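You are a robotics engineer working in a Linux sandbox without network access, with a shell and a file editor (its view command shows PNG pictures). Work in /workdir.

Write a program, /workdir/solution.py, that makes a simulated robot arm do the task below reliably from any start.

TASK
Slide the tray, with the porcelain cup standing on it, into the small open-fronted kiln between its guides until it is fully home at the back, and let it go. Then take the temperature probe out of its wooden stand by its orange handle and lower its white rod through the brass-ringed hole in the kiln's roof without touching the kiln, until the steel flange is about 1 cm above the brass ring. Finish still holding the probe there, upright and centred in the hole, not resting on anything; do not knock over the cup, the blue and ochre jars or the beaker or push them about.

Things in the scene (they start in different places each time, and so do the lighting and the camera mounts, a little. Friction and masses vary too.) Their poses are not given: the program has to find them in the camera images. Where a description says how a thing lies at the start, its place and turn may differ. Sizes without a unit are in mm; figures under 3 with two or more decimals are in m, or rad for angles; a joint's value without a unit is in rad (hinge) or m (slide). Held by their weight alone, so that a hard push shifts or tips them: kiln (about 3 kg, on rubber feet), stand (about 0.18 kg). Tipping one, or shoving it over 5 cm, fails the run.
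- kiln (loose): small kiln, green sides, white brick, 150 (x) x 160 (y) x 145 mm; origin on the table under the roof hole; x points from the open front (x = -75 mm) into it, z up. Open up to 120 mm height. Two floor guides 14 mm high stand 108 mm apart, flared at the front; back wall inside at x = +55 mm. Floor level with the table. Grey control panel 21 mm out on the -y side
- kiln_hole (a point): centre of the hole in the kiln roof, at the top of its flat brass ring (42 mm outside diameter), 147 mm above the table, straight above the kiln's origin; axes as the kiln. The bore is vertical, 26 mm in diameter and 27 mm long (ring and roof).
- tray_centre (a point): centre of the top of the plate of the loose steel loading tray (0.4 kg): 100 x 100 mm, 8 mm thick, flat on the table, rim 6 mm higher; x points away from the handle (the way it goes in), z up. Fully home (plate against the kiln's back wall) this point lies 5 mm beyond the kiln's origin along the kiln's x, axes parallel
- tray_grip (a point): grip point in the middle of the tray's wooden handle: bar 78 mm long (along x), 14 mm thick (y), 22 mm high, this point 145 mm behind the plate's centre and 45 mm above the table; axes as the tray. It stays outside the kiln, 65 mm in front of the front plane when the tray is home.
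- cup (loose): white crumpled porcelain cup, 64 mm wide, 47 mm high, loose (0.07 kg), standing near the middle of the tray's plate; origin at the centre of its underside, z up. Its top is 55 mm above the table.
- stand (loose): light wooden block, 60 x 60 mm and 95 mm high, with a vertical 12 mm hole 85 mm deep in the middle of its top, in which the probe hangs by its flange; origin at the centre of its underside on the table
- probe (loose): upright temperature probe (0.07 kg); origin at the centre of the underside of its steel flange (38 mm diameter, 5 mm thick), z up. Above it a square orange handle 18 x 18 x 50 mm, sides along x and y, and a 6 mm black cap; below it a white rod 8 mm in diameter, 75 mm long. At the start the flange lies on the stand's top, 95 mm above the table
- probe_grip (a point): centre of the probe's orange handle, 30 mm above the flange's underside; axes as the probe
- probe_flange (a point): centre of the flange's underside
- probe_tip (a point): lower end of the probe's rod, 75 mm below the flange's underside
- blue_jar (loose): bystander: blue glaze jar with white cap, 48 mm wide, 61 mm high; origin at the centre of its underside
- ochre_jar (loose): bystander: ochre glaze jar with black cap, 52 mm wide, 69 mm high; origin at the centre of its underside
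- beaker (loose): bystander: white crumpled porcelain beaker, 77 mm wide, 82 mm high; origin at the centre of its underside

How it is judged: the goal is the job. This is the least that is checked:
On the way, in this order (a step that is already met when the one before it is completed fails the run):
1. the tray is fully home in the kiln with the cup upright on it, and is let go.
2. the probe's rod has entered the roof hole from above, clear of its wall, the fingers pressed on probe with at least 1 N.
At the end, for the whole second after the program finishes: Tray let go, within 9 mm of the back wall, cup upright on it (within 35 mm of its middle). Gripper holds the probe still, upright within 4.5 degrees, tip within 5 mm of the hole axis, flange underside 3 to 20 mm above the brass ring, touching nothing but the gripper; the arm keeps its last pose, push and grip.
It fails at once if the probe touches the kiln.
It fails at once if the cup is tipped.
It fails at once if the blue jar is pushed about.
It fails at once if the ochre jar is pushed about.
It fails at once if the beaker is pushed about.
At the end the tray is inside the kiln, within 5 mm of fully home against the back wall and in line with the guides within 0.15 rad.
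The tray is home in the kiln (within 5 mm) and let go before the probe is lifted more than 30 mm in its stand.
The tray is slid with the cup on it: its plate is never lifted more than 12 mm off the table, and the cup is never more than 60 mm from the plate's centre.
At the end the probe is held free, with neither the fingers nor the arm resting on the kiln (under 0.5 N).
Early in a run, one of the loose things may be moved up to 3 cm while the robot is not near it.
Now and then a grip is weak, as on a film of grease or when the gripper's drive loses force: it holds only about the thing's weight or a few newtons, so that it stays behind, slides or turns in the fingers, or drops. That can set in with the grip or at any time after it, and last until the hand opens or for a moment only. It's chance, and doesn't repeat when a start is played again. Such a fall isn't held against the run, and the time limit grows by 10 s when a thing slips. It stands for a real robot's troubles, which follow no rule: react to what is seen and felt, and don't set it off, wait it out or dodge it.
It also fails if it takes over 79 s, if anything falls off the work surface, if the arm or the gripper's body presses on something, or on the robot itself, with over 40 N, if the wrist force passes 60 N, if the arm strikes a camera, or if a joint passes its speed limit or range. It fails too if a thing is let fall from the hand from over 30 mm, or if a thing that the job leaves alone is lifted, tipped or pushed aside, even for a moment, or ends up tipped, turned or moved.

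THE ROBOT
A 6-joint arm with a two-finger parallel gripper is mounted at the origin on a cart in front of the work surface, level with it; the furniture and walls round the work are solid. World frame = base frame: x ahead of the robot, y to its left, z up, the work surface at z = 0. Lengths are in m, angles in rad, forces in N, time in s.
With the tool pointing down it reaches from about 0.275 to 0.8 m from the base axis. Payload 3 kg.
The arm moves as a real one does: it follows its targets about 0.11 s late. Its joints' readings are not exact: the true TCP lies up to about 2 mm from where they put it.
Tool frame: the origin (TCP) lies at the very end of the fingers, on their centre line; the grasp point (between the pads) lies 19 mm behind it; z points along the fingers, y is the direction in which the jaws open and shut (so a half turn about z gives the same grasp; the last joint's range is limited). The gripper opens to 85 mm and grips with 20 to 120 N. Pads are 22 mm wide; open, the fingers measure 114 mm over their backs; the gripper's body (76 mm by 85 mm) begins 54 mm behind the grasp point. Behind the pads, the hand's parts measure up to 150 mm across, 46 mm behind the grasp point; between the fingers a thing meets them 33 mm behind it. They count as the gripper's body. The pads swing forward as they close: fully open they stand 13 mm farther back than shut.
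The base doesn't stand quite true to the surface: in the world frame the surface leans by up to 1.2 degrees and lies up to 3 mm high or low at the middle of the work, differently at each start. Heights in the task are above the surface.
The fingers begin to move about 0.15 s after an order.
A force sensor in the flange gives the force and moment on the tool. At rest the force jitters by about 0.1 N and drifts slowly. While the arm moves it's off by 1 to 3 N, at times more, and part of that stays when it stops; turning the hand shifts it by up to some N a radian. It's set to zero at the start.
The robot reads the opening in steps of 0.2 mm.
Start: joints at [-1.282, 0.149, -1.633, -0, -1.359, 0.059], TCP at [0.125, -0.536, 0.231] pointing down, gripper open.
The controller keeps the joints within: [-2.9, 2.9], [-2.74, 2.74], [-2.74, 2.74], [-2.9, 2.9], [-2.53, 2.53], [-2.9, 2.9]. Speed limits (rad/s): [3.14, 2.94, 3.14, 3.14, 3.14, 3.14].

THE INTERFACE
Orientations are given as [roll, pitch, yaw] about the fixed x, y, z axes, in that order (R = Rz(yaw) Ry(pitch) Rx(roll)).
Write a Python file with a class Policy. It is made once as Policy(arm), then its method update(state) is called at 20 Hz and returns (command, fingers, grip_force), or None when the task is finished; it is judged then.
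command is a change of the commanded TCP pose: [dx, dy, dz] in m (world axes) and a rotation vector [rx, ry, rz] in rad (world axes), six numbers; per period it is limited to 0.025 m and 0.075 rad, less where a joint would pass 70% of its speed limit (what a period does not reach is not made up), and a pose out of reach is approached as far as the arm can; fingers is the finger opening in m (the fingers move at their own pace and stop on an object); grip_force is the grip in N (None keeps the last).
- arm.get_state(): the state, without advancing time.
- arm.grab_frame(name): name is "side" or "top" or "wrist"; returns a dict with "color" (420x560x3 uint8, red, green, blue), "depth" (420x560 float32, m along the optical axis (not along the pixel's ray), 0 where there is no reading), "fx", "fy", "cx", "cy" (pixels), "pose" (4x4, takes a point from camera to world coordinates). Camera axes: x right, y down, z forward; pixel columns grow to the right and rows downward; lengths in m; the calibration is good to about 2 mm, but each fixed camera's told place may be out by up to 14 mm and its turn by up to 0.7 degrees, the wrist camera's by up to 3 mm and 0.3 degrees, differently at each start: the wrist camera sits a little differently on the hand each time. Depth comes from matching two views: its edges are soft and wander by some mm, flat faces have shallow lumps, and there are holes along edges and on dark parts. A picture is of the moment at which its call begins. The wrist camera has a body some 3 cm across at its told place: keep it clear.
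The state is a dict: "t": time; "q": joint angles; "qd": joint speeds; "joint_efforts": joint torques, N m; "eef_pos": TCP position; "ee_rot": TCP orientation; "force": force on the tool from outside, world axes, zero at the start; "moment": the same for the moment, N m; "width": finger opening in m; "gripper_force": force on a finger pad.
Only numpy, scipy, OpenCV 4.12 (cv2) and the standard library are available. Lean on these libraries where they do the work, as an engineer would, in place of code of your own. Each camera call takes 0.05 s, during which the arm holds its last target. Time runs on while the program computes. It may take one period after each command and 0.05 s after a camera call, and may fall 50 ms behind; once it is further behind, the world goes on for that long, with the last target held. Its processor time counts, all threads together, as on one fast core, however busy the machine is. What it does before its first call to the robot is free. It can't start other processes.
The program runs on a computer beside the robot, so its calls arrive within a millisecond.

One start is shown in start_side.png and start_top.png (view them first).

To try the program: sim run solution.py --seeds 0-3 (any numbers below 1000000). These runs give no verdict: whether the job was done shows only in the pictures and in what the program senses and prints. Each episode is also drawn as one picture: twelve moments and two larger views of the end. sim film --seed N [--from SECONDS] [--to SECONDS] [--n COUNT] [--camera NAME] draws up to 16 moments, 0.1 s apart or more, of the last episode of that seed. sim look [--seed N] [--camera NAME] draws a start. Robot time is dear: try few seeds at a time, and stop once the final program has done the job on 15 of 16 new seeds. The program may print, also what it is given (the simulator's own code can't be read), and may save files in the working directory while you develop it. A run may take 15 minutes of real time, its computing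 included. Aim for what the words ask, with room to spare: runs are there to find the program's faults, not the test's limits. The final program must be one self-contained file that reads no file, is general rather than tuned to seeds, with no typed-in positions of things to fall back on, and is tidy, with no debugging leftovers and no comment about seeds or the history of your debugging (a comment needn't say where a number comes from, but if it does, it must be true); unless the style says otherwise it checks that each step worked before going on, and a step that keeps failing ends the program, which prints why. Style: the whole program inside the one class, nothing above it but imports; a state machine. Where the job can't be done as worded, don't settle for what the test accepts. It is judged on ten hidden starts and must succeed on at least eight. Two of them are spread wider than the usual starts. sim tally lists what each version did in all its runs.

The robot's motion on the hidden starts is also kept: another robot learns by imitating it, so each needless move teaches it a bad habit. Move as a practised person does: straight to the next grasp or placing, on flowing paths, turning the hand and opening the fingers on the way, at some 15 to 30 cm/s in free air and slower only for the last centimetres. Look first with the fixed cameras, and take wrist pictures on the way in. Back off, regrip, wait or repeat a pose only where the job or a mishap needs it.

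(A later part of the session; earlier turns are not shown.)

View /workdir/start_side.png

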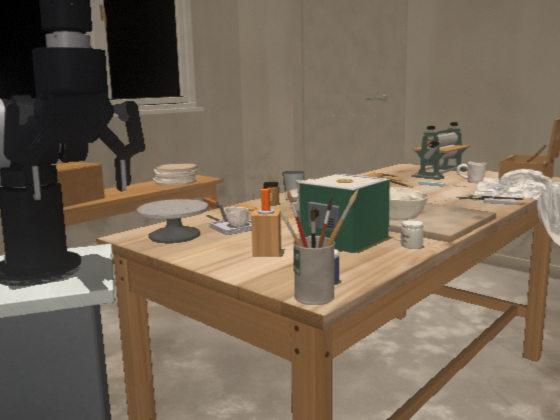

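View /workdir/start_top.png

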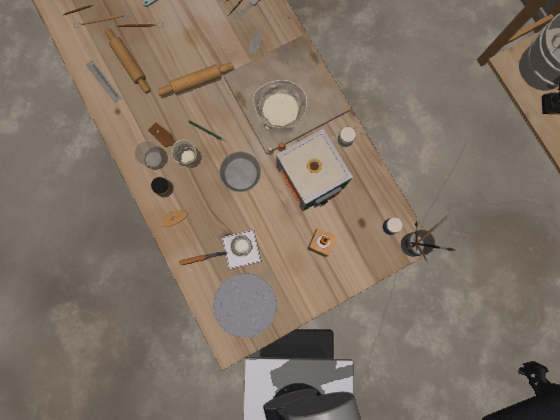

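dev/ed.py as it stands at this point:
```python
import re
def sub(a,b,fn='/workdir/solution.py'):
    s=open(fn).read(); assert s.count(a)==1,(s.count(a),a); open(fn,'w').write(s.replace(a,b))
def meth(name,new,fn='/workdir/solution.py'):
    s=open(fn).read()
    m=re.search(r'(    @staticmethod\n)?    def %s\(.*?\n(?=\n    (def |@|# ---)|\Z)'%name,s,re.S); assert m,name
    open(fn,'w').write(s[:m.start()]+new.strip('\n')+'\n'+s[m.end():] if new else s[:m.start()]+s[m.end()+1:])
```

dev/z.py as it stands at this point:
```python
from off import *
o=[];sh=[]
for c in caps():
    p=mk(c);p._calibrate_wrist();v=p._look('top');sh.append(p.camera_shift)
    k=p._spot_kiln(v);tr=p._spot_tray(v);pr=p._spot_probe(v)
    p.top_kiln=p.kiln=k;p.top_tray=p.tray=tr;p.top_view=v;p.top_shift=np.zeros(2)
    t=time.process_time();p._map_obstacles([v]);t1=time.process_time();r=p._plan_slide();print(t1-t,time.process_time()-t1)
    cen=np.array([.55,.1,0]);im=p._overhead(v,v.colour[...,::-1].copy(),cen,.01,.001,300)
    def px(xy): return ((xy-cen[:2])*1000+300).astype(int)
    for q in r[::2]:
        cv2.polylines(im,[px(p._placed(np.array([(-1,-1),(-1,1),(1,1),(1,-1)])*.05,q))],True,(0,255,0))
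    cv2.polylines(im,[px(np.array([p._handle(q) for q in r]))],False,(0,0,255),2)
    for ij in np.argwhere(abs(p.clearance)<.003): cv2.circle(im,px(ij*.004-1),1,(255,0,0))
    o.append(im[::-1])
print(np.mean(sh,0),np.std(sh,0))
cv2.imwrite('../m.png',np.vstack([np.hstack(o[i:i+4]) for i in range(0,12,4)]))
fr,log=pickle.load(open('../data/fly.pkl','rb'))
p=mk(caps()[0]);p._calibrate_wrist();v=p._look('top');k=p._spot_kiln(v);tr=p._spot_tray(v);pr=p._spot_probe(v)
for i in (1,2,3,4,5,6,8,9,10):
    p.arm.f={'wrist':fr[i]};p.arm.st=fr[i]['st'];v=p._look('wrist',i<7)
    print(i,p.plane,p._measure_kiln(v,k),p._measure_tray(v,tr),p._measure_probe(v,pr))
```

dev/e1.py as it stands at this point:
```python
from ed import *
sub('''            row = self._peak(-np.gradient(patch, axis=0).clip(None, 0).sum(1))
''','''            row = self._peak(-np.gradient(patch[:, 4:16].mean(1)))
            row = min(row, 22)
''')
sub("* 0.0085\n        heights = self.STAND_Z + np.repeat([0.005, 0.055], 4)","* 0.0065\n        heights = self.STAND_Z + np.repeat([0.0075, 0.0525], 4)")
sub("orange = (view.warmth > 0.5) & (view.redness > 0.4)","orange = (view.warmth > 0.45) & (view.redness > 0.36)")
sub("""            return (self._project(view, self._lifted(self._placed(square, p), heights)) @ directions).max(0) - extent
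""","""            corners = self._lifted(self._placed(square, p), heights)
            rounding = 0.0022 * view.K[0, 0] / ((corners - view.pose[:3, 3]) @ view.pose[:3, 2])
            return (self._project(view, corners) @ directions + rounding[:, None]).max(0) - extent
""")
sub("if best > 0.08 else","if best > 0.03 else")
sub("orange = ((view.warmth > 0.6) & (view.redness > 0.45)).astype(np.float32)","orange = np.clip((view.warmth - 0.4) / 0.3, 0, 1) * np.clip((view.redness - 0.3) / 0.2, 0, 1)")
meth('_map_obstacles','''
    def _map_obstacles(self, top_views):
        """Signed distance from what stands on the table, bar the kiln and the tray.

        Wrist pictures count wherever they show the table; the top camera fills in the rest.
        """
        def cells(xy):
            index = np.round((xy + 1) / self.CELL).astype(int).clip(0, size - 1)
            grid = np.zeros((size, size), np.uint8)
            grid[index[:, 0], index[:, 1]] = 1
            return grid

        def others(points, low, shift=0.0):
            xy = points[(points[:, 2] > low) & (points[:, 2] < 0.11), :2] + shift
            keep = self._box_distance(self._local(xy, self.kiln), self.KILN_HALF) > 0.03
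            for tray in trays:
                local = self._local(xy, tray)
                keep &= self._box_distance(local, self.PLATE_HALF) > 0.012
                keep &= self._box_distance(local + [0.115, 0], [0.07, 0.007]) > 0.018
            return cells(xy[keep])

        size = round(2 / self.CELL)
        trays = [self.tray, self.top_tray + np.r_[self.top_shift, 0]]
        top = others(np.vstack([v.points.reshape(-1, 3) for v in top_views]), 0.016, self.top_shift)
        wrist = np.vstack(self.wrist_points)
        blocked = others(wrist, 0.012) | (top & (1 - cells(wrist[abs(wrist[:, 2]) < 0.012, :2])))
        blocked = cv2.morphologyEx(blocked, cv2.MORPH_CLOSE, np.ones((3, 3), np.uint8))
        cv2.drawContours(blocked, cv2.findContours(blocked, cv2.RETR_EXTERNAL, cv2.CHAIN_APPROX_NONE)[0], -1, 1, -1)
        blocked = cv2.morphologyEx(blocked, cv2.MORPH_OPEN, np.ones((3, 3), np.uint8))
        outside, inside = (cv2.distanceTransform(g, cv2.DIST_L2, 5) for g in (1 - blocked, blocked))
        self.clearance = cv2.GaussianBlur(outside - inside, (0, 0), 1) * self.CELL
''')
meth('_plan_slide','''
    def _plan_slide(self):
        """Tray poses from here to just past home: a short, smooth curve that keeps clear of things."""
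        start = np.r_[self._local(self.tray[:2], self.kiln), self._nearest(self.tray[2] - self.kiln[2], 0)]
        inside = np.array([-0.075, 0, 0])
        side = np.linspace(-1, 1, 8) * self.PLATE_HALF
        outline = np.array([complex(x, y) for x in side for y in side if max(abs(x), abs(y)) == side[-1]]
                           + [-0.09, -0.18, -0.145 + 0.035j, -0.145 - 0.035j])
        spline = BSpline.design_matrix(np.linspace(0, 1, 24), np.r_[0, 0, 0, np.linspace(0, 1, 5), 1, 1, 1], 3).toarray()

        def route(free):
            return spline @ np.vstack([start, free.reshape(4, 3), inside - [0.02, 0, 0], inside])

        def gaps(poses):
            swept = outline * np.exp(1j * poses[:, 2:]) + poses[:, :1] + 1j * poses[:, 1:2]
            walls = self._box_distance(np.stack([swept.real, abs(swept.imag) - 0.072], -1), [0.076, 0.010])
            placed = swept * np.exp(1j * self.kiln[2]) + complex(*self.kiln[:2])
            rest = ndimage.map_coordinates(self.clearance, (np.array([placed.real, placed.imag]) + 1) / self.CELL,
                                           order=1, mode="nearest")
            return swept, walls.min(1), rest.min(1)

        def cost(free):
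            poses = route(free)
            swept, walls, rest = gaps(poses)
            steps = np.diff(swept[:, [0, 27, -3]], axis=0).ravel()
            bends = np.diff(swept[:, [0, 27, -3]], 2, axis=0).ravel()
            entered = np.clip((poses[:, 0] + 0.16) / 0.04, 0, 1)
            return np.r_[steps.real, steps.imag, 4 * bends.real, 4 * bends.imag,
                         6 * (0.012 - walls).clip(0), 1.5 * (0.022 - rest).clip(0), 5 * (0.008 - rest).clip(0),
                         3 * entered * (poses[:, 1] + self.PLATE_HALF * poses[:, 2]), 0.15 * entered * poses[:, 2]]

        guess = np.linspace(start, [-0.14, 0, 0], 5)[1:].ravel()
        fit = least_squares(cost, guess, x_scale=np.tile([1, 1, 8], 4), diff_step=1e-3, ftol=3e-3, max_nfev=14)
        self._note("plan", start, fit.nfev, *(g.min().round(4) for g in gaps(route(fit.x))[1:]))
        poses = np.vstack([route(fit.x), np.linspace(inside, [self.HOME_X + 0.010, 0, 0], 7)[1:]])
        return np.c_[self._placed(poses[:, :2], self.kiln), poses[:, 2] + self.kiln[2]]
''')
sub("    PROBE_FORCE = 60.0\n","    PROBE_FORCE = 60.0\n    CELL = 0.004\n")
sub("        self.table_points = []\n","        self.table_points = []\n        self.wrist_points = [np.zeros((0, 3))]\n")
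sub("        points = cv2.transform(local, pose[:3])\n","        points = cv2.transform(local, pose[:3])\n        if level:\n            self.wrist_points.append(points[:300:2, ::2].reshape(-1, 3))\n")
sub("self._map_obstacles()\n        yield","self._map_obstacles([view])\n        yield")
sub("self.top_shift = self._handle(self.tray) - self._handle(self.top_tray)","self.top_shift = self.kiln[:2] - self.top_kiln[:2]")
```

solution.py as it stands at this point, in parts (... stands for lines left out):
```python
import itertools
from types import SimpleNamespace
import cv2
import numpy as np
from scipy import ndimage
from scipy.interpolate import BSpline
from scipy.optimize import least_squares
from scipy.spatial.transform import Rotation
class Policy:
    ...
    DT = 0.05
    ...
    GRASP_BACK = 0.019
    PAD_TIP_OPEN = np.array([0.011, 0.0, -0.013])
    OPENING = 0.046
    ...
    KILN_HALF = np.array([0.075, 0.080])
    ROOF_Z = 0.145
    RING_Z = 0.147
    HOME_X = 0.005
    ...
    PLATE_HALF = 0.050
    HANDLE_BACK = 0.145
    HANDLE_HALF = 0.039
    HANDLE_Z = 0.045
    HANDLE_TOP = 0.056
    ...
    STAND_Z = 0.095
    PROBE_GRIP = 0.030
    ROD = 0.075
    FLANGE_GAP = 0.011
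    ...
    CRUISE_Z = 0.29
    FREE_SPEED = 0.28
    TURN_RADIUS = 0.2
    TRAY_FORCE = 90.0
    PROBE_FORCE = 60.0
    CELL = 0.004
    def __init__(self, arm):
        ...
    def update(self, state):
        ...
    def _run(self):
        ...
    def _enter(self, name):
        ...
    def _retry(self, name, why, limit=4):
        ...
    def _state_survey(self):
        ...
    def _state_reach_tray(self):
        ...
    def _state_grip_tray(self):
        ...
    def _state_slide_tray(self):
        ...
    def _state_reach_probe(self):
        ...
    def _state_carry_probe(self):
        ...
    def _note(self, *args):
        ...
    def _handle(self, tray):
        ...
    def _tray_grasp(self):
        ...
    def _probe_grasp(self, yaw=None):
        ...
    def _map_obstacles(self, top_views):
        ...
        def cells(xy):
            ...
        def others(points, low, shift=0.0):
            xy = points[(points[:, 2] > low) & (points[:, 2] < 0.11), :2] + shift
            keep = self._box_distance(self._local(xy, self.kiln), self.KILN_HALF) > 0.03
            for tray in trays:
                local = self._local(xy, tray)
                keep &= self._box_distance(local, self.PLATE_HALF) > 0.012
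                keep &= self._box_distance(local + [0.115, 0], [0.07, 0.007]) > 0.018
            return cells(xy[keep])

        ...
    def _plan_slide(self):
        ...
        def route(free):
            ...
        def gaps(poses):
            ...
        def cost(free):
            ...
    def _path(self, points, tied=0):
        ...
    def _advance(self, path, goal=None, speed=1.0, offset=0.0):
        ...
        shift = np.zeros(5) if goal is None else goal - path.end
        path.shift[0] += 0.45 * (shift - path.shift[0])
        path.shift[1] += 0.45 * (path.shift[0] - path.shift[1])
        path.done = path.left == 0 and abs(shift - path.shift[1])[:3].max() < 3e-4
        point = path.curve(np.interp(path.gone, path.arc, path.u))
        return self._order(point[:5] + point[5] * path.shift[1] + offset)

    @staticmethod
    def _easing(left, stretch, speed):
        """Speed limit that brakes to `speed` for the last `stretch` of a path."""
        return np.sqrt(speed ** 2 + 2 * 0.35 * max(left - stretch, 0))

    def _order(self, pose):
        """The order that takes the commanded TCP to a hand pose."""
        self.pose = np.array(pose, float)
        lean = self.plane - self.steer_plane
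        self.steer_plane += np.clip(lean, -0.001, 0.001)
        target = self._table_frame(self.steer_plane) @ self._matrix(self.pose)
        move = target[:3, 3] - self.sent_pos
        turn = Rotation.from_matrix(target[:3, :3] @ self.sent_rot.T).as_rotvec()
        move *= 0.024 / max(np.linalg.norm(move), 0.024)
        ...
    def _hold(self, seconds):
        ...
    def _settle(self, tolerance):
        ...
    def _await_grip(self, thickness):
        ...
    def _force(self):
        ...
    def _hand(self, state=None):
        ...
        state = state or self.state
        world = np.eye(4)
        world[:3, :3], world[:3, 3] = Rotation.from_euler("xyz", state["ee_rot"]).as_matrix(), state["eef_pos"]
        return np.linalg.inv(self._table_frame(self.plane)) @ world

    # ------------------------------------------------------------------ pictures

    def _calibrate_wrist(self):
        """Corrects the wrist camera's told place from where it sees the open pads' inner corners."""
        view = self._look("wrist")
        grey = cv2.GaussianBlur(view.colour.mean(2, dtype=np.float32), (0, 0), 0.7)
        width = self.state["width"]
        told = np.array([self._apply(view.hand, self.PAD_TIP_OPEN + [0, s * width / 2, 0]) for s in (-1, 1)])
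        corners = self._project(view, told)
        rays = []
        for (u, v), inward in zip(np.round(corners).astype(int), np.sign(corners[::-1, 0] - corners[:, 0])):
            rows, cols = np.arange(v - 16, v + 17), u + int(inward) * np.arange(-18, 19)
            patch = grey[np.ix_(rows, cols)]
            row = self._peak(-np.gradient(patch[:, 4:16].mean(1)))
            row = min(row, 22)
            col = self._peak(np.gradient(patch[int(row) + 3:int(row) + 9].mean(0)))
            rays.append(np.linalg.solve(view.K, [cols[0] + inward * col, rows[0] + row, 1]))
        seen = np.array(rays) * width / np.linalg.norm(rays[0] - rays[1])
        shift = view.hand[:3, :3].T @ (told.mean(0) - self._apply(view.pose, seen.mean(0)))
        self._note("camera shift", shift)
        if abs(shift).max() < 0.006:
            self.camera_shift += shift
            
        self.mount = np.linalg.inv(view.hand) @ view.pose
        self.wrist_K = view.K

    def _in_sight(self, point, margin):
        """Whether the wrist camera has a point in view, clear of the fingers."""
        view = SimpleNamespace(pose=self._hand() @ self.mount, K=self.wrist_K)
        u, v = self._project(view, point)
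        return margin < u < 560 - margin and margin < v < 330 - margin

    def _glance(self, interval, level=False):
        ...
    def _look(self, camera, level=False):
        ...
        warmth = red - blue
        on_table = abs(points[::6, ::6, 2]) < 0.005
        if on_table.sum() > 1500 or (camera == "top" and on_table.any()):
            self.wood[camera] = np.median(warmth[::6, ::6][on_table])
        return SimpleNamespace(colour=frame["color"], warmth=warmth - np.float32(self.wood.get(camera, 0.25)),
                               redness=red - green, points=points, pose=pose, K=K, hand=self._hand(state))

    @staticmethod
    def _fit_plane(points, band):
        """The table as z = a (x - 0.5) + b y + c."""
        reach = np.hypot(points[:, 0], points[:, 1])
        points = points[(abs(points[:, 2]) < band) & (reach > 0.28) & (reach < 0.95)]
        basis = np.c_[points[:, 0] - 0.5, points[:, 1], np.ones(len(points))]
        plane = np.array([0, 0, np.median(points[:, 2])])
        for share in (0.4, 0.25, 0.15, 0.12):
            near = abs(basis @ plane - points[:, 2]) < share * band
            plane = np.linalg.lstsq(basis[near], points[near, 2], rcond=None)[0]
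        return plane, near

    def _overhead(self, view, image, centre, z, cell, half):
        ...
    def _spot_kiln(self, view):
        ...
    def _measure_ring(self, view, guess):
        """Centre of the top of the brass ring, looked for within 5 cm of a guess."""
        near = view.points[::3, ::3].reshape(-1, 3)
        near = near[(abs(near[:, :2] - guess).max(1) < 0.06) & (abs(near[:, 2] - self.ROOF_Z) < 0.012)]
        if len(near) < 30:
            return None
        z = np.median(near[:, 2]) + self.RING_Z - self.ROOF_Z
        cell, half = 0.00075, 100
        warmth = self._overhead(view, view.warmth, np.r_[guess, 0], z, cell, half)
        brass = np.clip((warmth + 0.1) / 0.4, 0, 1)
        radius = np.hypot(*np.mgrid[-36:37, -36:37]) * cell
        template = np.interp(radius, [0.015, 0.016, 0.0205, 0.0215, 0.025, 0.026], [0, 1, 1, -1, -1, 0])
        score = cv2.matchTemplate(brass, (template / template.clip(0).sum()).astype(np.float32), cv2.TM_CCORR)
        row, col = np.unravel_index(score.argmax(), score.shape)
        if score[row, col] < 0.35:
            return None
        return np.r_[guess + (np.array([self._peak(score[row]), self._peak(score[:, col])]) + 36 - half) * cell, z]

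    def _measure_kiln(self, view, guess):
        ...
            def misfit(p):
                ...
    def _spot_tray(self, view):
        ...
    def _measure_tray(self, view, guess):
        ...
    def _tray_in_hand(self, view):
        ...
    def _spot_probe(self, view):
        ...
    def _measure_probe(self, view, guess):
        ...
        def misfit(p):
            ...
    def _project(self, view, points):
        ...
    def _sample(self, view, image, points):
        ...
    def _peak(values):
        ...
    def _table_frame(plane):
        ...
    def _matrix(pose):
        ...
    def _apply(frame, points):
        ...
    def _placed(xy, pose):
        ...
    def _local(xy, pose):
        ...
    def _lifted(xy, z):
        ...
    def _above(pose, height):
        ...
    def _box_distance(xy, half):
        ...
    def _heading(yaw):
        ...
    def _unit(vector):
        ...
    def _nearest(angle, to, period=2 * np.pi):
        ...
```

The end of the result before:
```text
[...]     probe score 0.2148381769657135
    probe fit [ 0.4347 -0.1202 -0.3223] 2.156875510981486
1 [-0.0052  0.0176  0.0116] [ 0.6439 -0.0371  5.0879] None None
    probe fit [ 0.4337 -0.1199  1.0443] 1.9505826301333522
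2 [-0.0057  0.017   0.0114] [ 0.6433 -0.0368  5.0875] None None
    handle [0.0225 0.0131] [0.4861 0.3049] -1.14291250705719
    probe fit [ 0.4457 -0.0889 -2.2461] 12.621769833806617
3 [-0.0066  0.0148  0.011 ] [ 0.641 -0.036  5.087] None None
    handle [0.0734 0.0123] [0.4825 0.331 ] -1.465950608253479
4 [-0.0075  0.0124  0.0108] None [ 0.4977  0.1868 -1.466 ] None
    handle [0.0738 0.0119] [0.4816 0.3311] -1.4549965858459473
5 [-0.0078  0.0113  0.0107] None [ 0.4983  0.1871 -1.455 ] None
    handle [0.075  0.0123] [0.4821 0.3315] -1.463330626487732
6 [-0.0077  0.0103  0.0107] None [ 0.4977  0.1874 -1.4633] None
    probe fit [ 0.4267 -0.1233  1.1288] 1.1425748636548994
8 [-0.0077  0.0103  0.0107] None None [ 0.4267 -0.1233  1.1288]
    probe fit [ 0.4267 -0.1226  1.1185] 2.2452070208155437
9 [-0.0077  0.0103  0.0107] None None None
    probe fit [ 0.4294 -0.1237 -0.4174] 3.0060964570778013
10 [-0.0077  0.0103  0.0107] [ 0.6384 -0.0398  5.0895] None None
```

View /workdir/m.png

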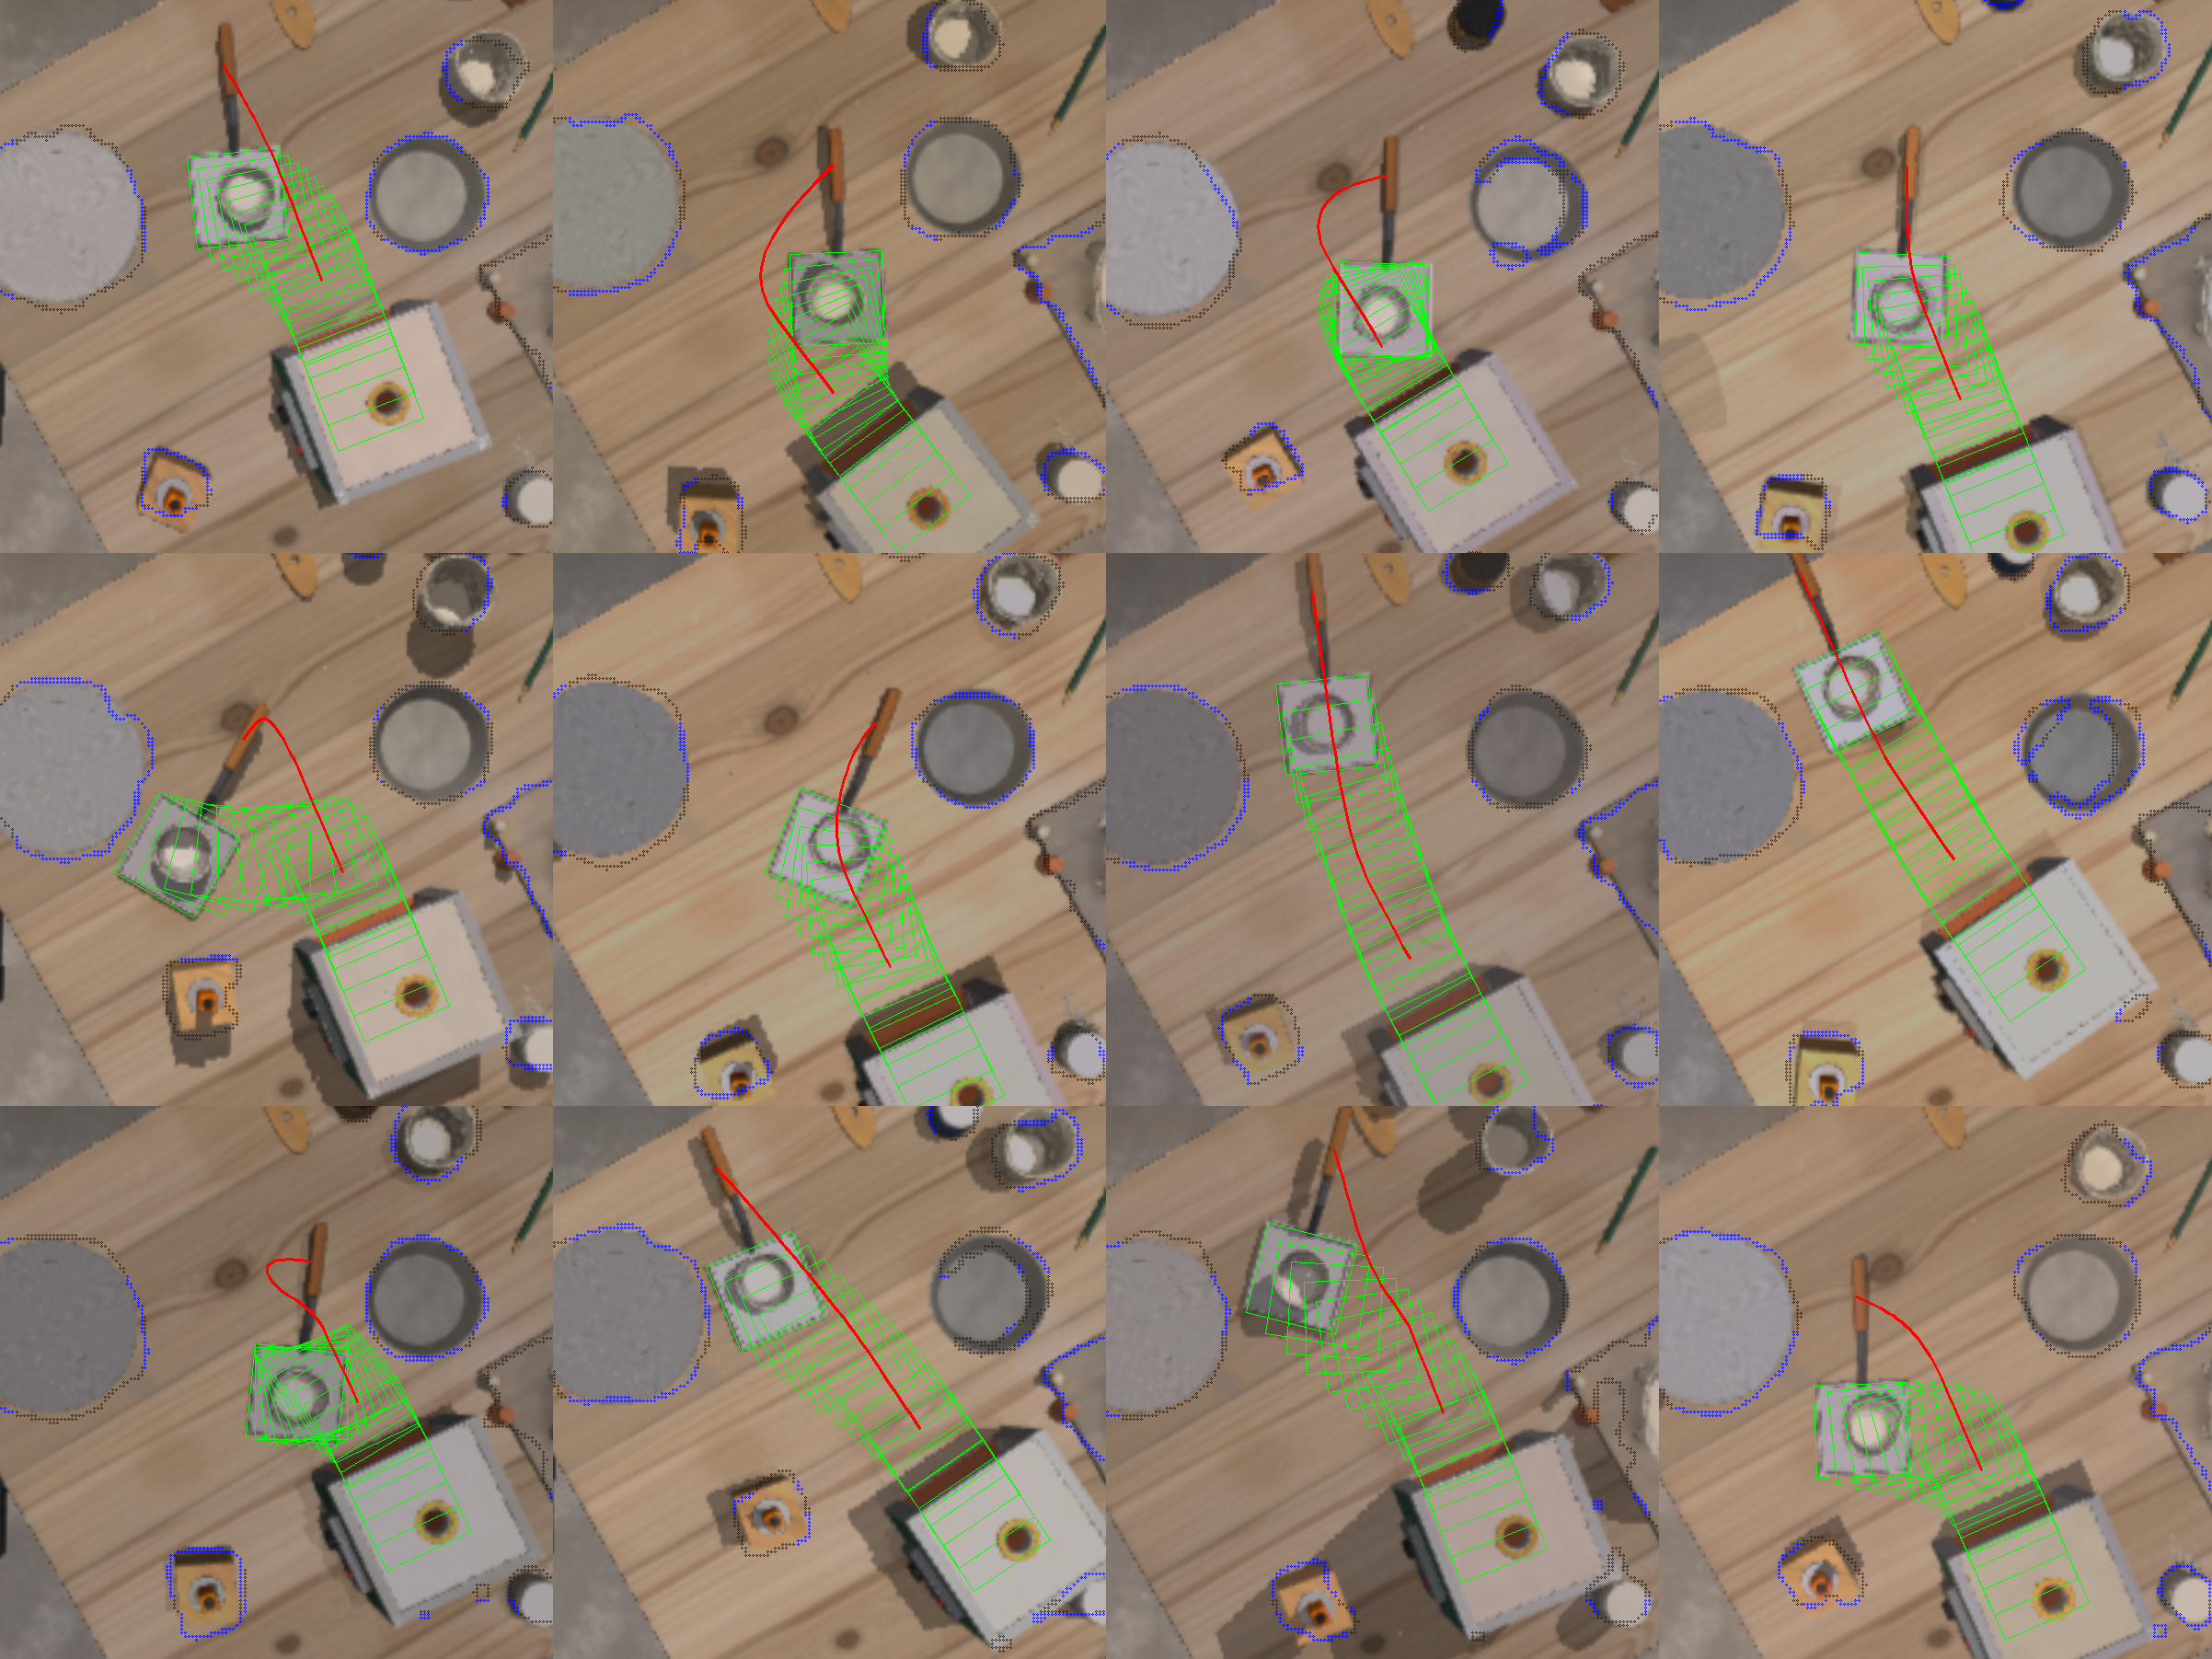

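```bash
cd /workdir/dev; cat > e1.py <<'E'
from ed import *
meth('_calibrate_wrist','''
    def _calibrate_wrist(self):
        """Corrects the wrist camera's told place from where it sees the open pads' inner corners."""
        view = self._look("wrist")
        grey = np.log(view.colour.mean(2, dtype=np.float32) + 10)
        width = self.state["width"]
        told = np.array([self._apply(view.hand, self.PAD_TIP_OPEN + [0, s * width / 2, 0]) for s in (-1, 1)])
        corners = self._project(view, told)
        down, inwards = np.mgrid[-3:17, -12:7]
        pad = np.clip(down + 0.5, 0, 1) * np.clip(0.5 + 0.12 * down - inwards, 0, 1)
        template = np.where((abs(down) <= 2) & (inwards < 0) | (abs(0.12 * down - inwards) <= 3), 0.5 - pad, 0)
        template[template > 0] /= template[template > 0].sum()
        template[template < 0] /= -template[template < 0].sum()
        rays = []
        for (u, v), inward in zip(np.round(corners).astype(int), np.sign(corners[::-1, 0] - corners[:, 0])):
            patch = grey[np.ix_(v + np.arange(-17, 31), u + int(inward) * np.arange(-26, 21))]
            col, row = self._summit(cv2.matchTemplate(patch, template.astype(np.float32), cv2.TM_CCORR)) - 14
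            rays.append(np.linalg.solve(view.K, [u + inward * col, v + row, 1]))
        seen = np.array(rays) * width / np.linalg.norm(rays[0] - rays[1])
        shift = view.hand[:3, :3].T @ (told.mean(0) - self._apply(view.pose, seen.mean(0)))
        self._note("camera shift", shift)
        if abs(shift).max() < 0.006:
            self.camera_shift += shift
        self.mount = np.linalg.inv(view.hand) @ view.pose
        self.wrist_K = view.K
''')
meth('_peak','''
    @staticmethod
    def _summit(score):
        """Column and row of a map's maximum, to a fraction of a cell."""
        row, col = np.array(np.unravel_index(score[1:-1, 1:-1].argmax(), np.array(score.shape) - 2)) + 1
        a, b, c = np.array([score[row, col - 1:col + 2], score[row - 1:row + 2, col]]).T
        return np.array([col, row]) + np.clip(0.5 * (a - c) / np.minimum(a - 2 * b + c, -1e-9), -1, 1)
''')
sub('''        row, col = np.unravel_index(score.argmax(), score.shape)
        if score[row, col] < 0.35:
            return None
        return np.r_[guess + (np.array([self._peak(score[row]), self._peak(score[:, col])]) + 36 - half) * cell, z]
''','''        return np.r_[guess + (self._summit(score) + 36 - half) * cell, z] if score.max() > 0.35 else None
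''')
sub('''        top = others(np.vstack([v.points.reshape(-1, 3) for v in top_views]), 0.016, self.top_shift)
''','''        top = others(np.vstack([v.points[(v.points[..., 2] > 0.016) | (v.warmth < -0.12)] for v in top_views]),
                     0.005, self.top_shift)
''')
sub("others(wrist, 0.012) |","others(wrist, 0.012) |")
E
python3 e1.py;OMP_NUM_THREADS=1 python3 z.py | grep -v '  kiln\|tray score\|probe score\|^0.0'
```

```text
    camera shift [ 0.004  -0.0005  0.0038]
    plan [-0.2455 -0.0526 -0.2627] 4 0.0117 0.0221
    camera shift [0.004  0.0023 0.003 ]
    plan [-0.2075  0.0657 -0.6208] 4 0.0118 0.04
    camera shift [0.0027 0.0002 0.0039]
    plan [-0.1641  0.0203 -0.5827] 4 0.0118 0.0547
    camera shift [0.0023 0.0002 0.0002]
    plan [-0.2526 -0.018  -0.4188] 4 0.0118 0.0698
    camera shift [ 0.0046 -0.0001  0.0029]
    plan [-0.2167 -0.1587 -0.9243] 4 0.0111 0.0136
    camera shift [ 0.0007 -0.0004  0.0015]
    plan [-0.2775 -0.0062 -0.8396] 9 0.0024 -0.0093
    camera shift [ 0.0028 -0.0006  0.0049]
    plan [-0.3958  0.0402 -0.3875] 3 0.0118 0.045
    camera shift [0.0035 0.0013 0.0036]
    plan [-0.3392  0.0176 -0.1488] 3 0.0119 0.0408
    camera shift [0.003  0.0011 0.0034]
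    plan [-0.1655 -0.057  -0.5475] 10 0.0107 0.0086
    camera shift [ 0.003  -0.001   0.0032]
    plan [-0.3461 -0.055  -0.211 ] 3 0.0118 0.012
    camera shift [ 0.005  -0.0006  0.0021]
    plan [-0.3218 -0.0894 -0.6226] 4 0.0106 0.0125
    camera shift [0.0047 0.0022 0.0014]
    plan [-0.2214 -0.1024 -0.3747] 5 0.0114 0.0316
[0.0034 0.0003 0.0028] [0.0011 0.0011 0.0012]
    camera shift [ 0.004  -0.0005  0.0038]
    probe fit [ 0.4343 -0.1241 -0.3223] 2.1568746972750104
1 [-0.0052  0.0176  0.0028] [ 0.6435 -0.0411  5.0879] None None
    probe fit [ 0.4337 -0.1239  1.0443] 1.9505602444783732
2 [-0.0057  0.017   0.0026] [ 0.6434 -0.0407  5.0875] None None
    handle [0.0225 0.0131] [0.4878 0.3013] -1.1428834199905396
    probe fit [ 0.4415 -0.0988  0.6018] 12.69529863814791
3 [-0.0066  0.0148  0.0022] [ 0.6428 -0.0396  5.0868] None None
    handle [0.0734 0.0123] [0.4857 0.3286] -1.4659498929977417
4 [-0.0075  0.0124  0.002 ] None [ 0.5009  0.1844 -1.4659] None
    handle [0.0738 0.0119] [0.4854 0.3299] -1.4549965858459473
5 [-0.0078  0.0113  0.0019] None [ 0.5021  0.1858 -1.455 ] None
    handle [0.0751 0.0123] [0.4859 0.3304] -1.4630281925201416
6 [-0.0077  0.0103  0.0019] None [ 0.5015  0.1862 -1.463 ] None
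    probe fit [ 0.4305 -0.1244  1.1288] 1.14369512720934
8 [-0.0077  0.0103  0.0019] None None [ 0.4305 -0.1244  1.1288]
    probe fit [ 0.4305 -0.1238  1.1186] 2.24683555165232
9 [-0.0077  0.0103  0.0019] None None None
    probe fit [ 0.4333 -0.1249 -0.3852] 3.0107829834889017
10 [-0.0077  0.0103  0.0019] [ 0.6422 -0.041   5.0892] None None
```

```bash
cd /workdir; cat > dev/h.py <<'E'
import numpy as np, pickle, time, os
_ns={}
exec(open('/workdir/solution.py').read(),_ns)
np.set_printoptions(precision=4,suppress=True,linewidth=200)
class Rec:
    def __init__(s,arm,p): s.arm=arm; s.p=p; s.fr=[]
    def get_state(s): return s.arm.get_state()
    def grab_frame(s,n):
        st=s.arm.get_state(); f=s.arm.grab_frame(n); s.fr.append(dict(f,st=st,n=n,name=s.p.name,plane=s.p.plane.copy(),shift=s.p.camera_shift.copy())); return f
class Policy(_ns['Policy']):
    def __init__(s,arm):
        s.name='';s.rec=Rec(arm,s); super().__init__(s.rec); s.log=[]; s.lines=[]
    def _enter(s,n): s.name=n; s._note('STATE',n)
    def _note(s,*a): s.lines.append('%.2f '%s.state['t']+' '.join(str(x) for x in a))
    def update(s,st):
        try: r=super().update(st)
        except Exception:
            import traceback; print(traceback.format_exc()); r=None
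        s.log.append((st,s.name,s.pose.copy(),s.sent_pos.copy(),s.opening))
        if r is None:
            for n in ('wrist','side','top'): s.rec.grab_frame(n)
            fn='data/run_%d'%(time.time_ns()//1000%10**11)
            pickle.dump(dict(fr=s.rec.fr,log=s.log,kiln=getattr(s,'kiln',None),plane=s.plane),open(fn+'.pkl','wb'))
            open(fn+'.txt','w').write('\n'.join(s.lines)+'\n'); print(fn,'end',st['t'],s.name)
            print('\n'.join(l for l in s.lines if ' !' in l))
        return r
E
sim run dev/h.py --seeds 0; cat data/run_*.txt
```

View /workdir/m.png

```text
seed 0: stopped at 19.54 s: the program stopped with an error, or used up its computing time (19.54 s, 0.24 s of it while the program computed)
  peaks (forces smoothed over 0.04 s; joint_speed as a share of its limit): {'wrist_N': 16.98, 'joint_speed': 0.24}
  printed:
    Traceback (most recent call last):
      File "/workdir/dev/h.py", line 23, in update
        pickle.dump(dict(fr=s.rec.fr,log=s.log,kiln=getattr(s,'kiln',None),plane=s.plane),open(fn+'.pkl','wb'))
        ~~~~~~~~~~~^^^^^^^^^^^^^^^^^^^^^^^^^^^^^^^^^^^^^^^^^^^^^^^^^^^^^^^^^^^^^^^^^^^^^^^^^^^^^^^^^^^^^^^^^^^^
    OSError: [Errno 27] File too large
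seed 0 drawn, picture: /workdir/pics/film_14_0.png
1 run
cat: 'data/run_*.txt': No such file or directory
```

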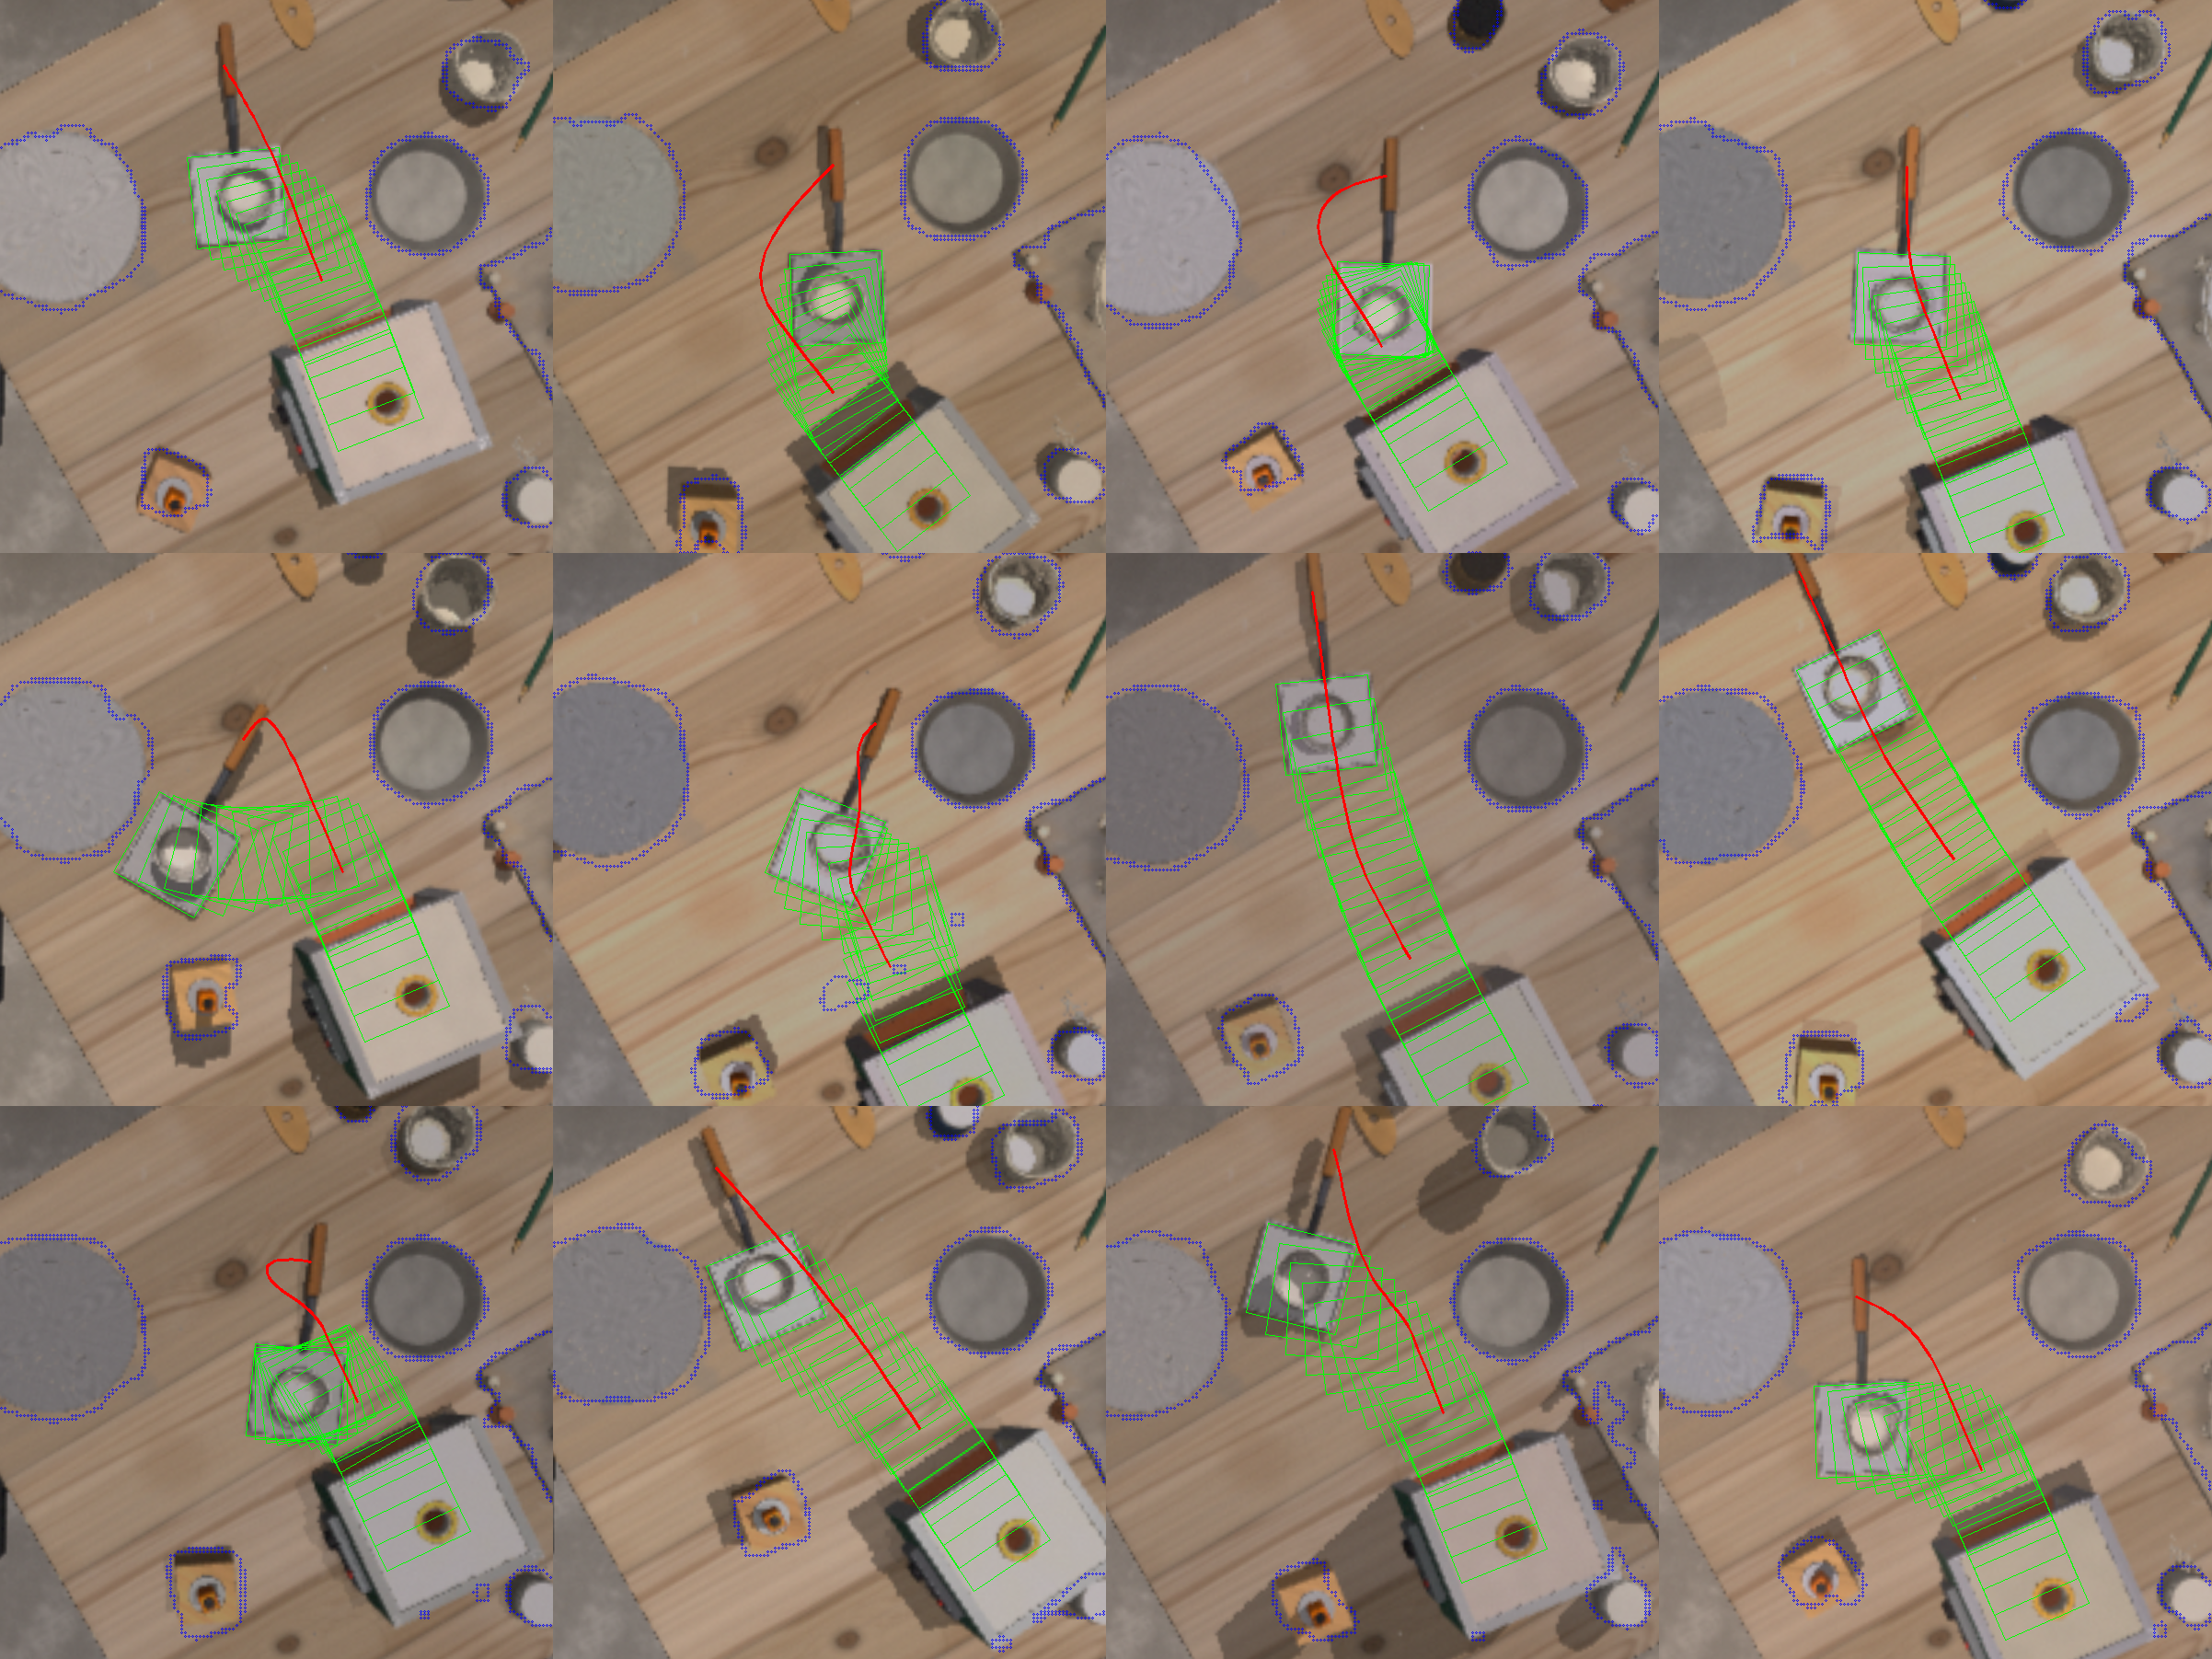

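```bash
cd /workdir; rm -f data/run_*; cd dev; python3 - <<'E'
from ed import *
sub("                     0.005, self.top_shift)","                     0.010, self.top_shift)")
sub("(points[:, 2] < 0.11)","(points[:, 2] < 0.14)")
sub("""            pickle.dump(dict(fr=s.rec.fr,log=s.log,kiln=getattr(s,'kiln',None),plane=s.plane),open(fn+'.pkl','wb'))
""","""            for i,f in enumerate(s.rec.fr):
                f['depth']=np.round(f['depth'].clip(0,3)*20000).astype('uint16'); pickle.dump(f,open(fn+'_f%03d.pkl'%i,'wb'))
            pickle.dump(dict(log=s.log,kiln=getattr(s,'kiln',None),plane=s.plane),open(fn+'.pkl','wb'))
""",'h.py')
E
cat >> u.py <<'E'
def runs(): return sorted(f[:-4] for f in glob.glob('/workdir/data/run_*.txt'))
def load(r):
    d=pickle.load(open(r+'.pkl','rb'));d['fr']=[]
    for fn in sorted(glob.glob(r+'_f*.pkl')):
        f=pickle.load(open(fn,'rb'));f['depth']=np.where(f['depth']<60000,f['depth']/20000,0).astype('f');d['fr'].append(f)
    return d
def grid(o,n,fn='/workdir/m.png'):
    o=list(o)+[o[0]*0]*(-len(o)%n);cv2.imwrite(fn,np.vstack([np.hstack(o[i:i+n]) for i in range(0,len(o),n)]))
E
df -h /workdir | tail -1; cd ..; sim run dev/h.py --seeds 1; cat data/run_*.txt
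```

View /workdir/pics/film_14_0.png

```text
/dev/vda        252G  2.1G   80G   3% /
seed 1: ran (20.6 s, 0.1 s of it while the program computed)
  peaks (forces smoothed over 0.04 s; joint_speed as a share of its limit): {'wrist_N': 20.44, 'joint_speed': 0.27}
  printed:
    data/run_15915631457 end 19.1 carry_probe
seed 1 drawn, picture: /workdir/pics/film_15_1.png
1 run
0.00 STATE survey
0.00 camera shift [0.004  0.0023 0.003 ]
0.00 kiln [ 0.6337 -0.128   5.3673] [ 0.0003 -0.0003] 0.0014365882883464658 0.14530549943447113 45 48
0.00 tray score 0.7182011008262634
0.00 probe score 0.24497529864311218
0.00 STATE reach_tray
2.75 kiln [ 0.666  -0.156   5.3742] [-0.0009 -0.0015] 0.00229055363057222 0.14654318988323212 33 25
3.05 kiln [ 0.666  -0.1553  5.3701] [ 0.0008 -0.0011] 0.0020002246732381086 0.1463335007429123 44 46
3.35 kiln [ 0.6659 -0.1546  5.3711] [ 0.0003 -0.0013] 0.001552813412781752 0.14626912772655487 32 32
3.85 handle [0.0731 0.0115] [0.5628 0.2007] -1.5359584093093872
4.15 handle [0.0738 0.0116] [0.5629 0.201 ] -1.5088751316070557
4.45 handle [0.0753 0.0117] [0.5628 0.2023] -1.5125983953475952
4.75 handle [0.0754 0.013 ] [0.563  0.2028] -1.513797402381897
5.40 STATE grip_tray
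5.50 kiln [ 0.6566 -0.1379  5.3664] [ 0.0003 -0.0004] 0.0013806020381282034 0.1452430933713913 43 46
5.50 kiln top [ 0.6337 -0.128   5.3673] [ 0.6566 -0.1379  5.3664] [ 0.666  -0.1553  5.3711] [ 0.0323 -0.0273]
5.65 plan [-0.2267  0.0556 -0.6017] 5 0.0118 -0.0021
5.95 STATE slide_tray
5.95 tray in hand None
6.35 tray in hand None
6.75 tray in hand None
7.15 tray in hand None
7.55 tray in hand None
7.95 tray in hand None
8.35 tray in hand None
8.75 tray in hand None
9.15 tray in hand None
9.55 tray in hand None
9.95 tray in hand None
10.30 home [-0.1387  0.0033]
10.70 STATE reach_probe
10.70 probe None
11.00 probe None
11.30 probe None
11.60 probe None
11.90 probe fit [ 0.4263 -0.1732 -0.1989] 1.5926837670394483
11.90 probe None
12.20 probe fit [ 0.4258 -0.1735 -0.0769] 1.7200917382001428
12.20 probe None
12.50 probe fit [ 0.4262 -0.1729  1.3103] 2.2723303229884624
12.50 probe None
12.80 probe fit [ 0.4257 -0.1736 -0.1786] 1.7610164025446085
12.80 probe None
13.10 probe fit [ 0.4255 -0.173   1.3807] 1.857472631362916
13.10 probe None
14.40 STATE carry_probe
16.50 ring [ 0.6648 -0.156   0.1466] 0.19173547654698914
16.80 ring [ 0.6654 -0.1563  0.1466] 0.12752979749062693
17.10 ring [ 0.6657 -0.1564  0.1465] 0.09270467006611083
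17.40 ring [ 0.6658 -0.1564  0.1463] 0.06902955888747969
17.70 ring [ 0.6658 -0.1563  0.1462] 0.049779558887479536
18.00 ring [ 0.6659 -0.1563  0.1461] 0.03052955888747938
18.30 ring [ 0.666  -0.1565  0.146 ] 0.011279558887479224
```

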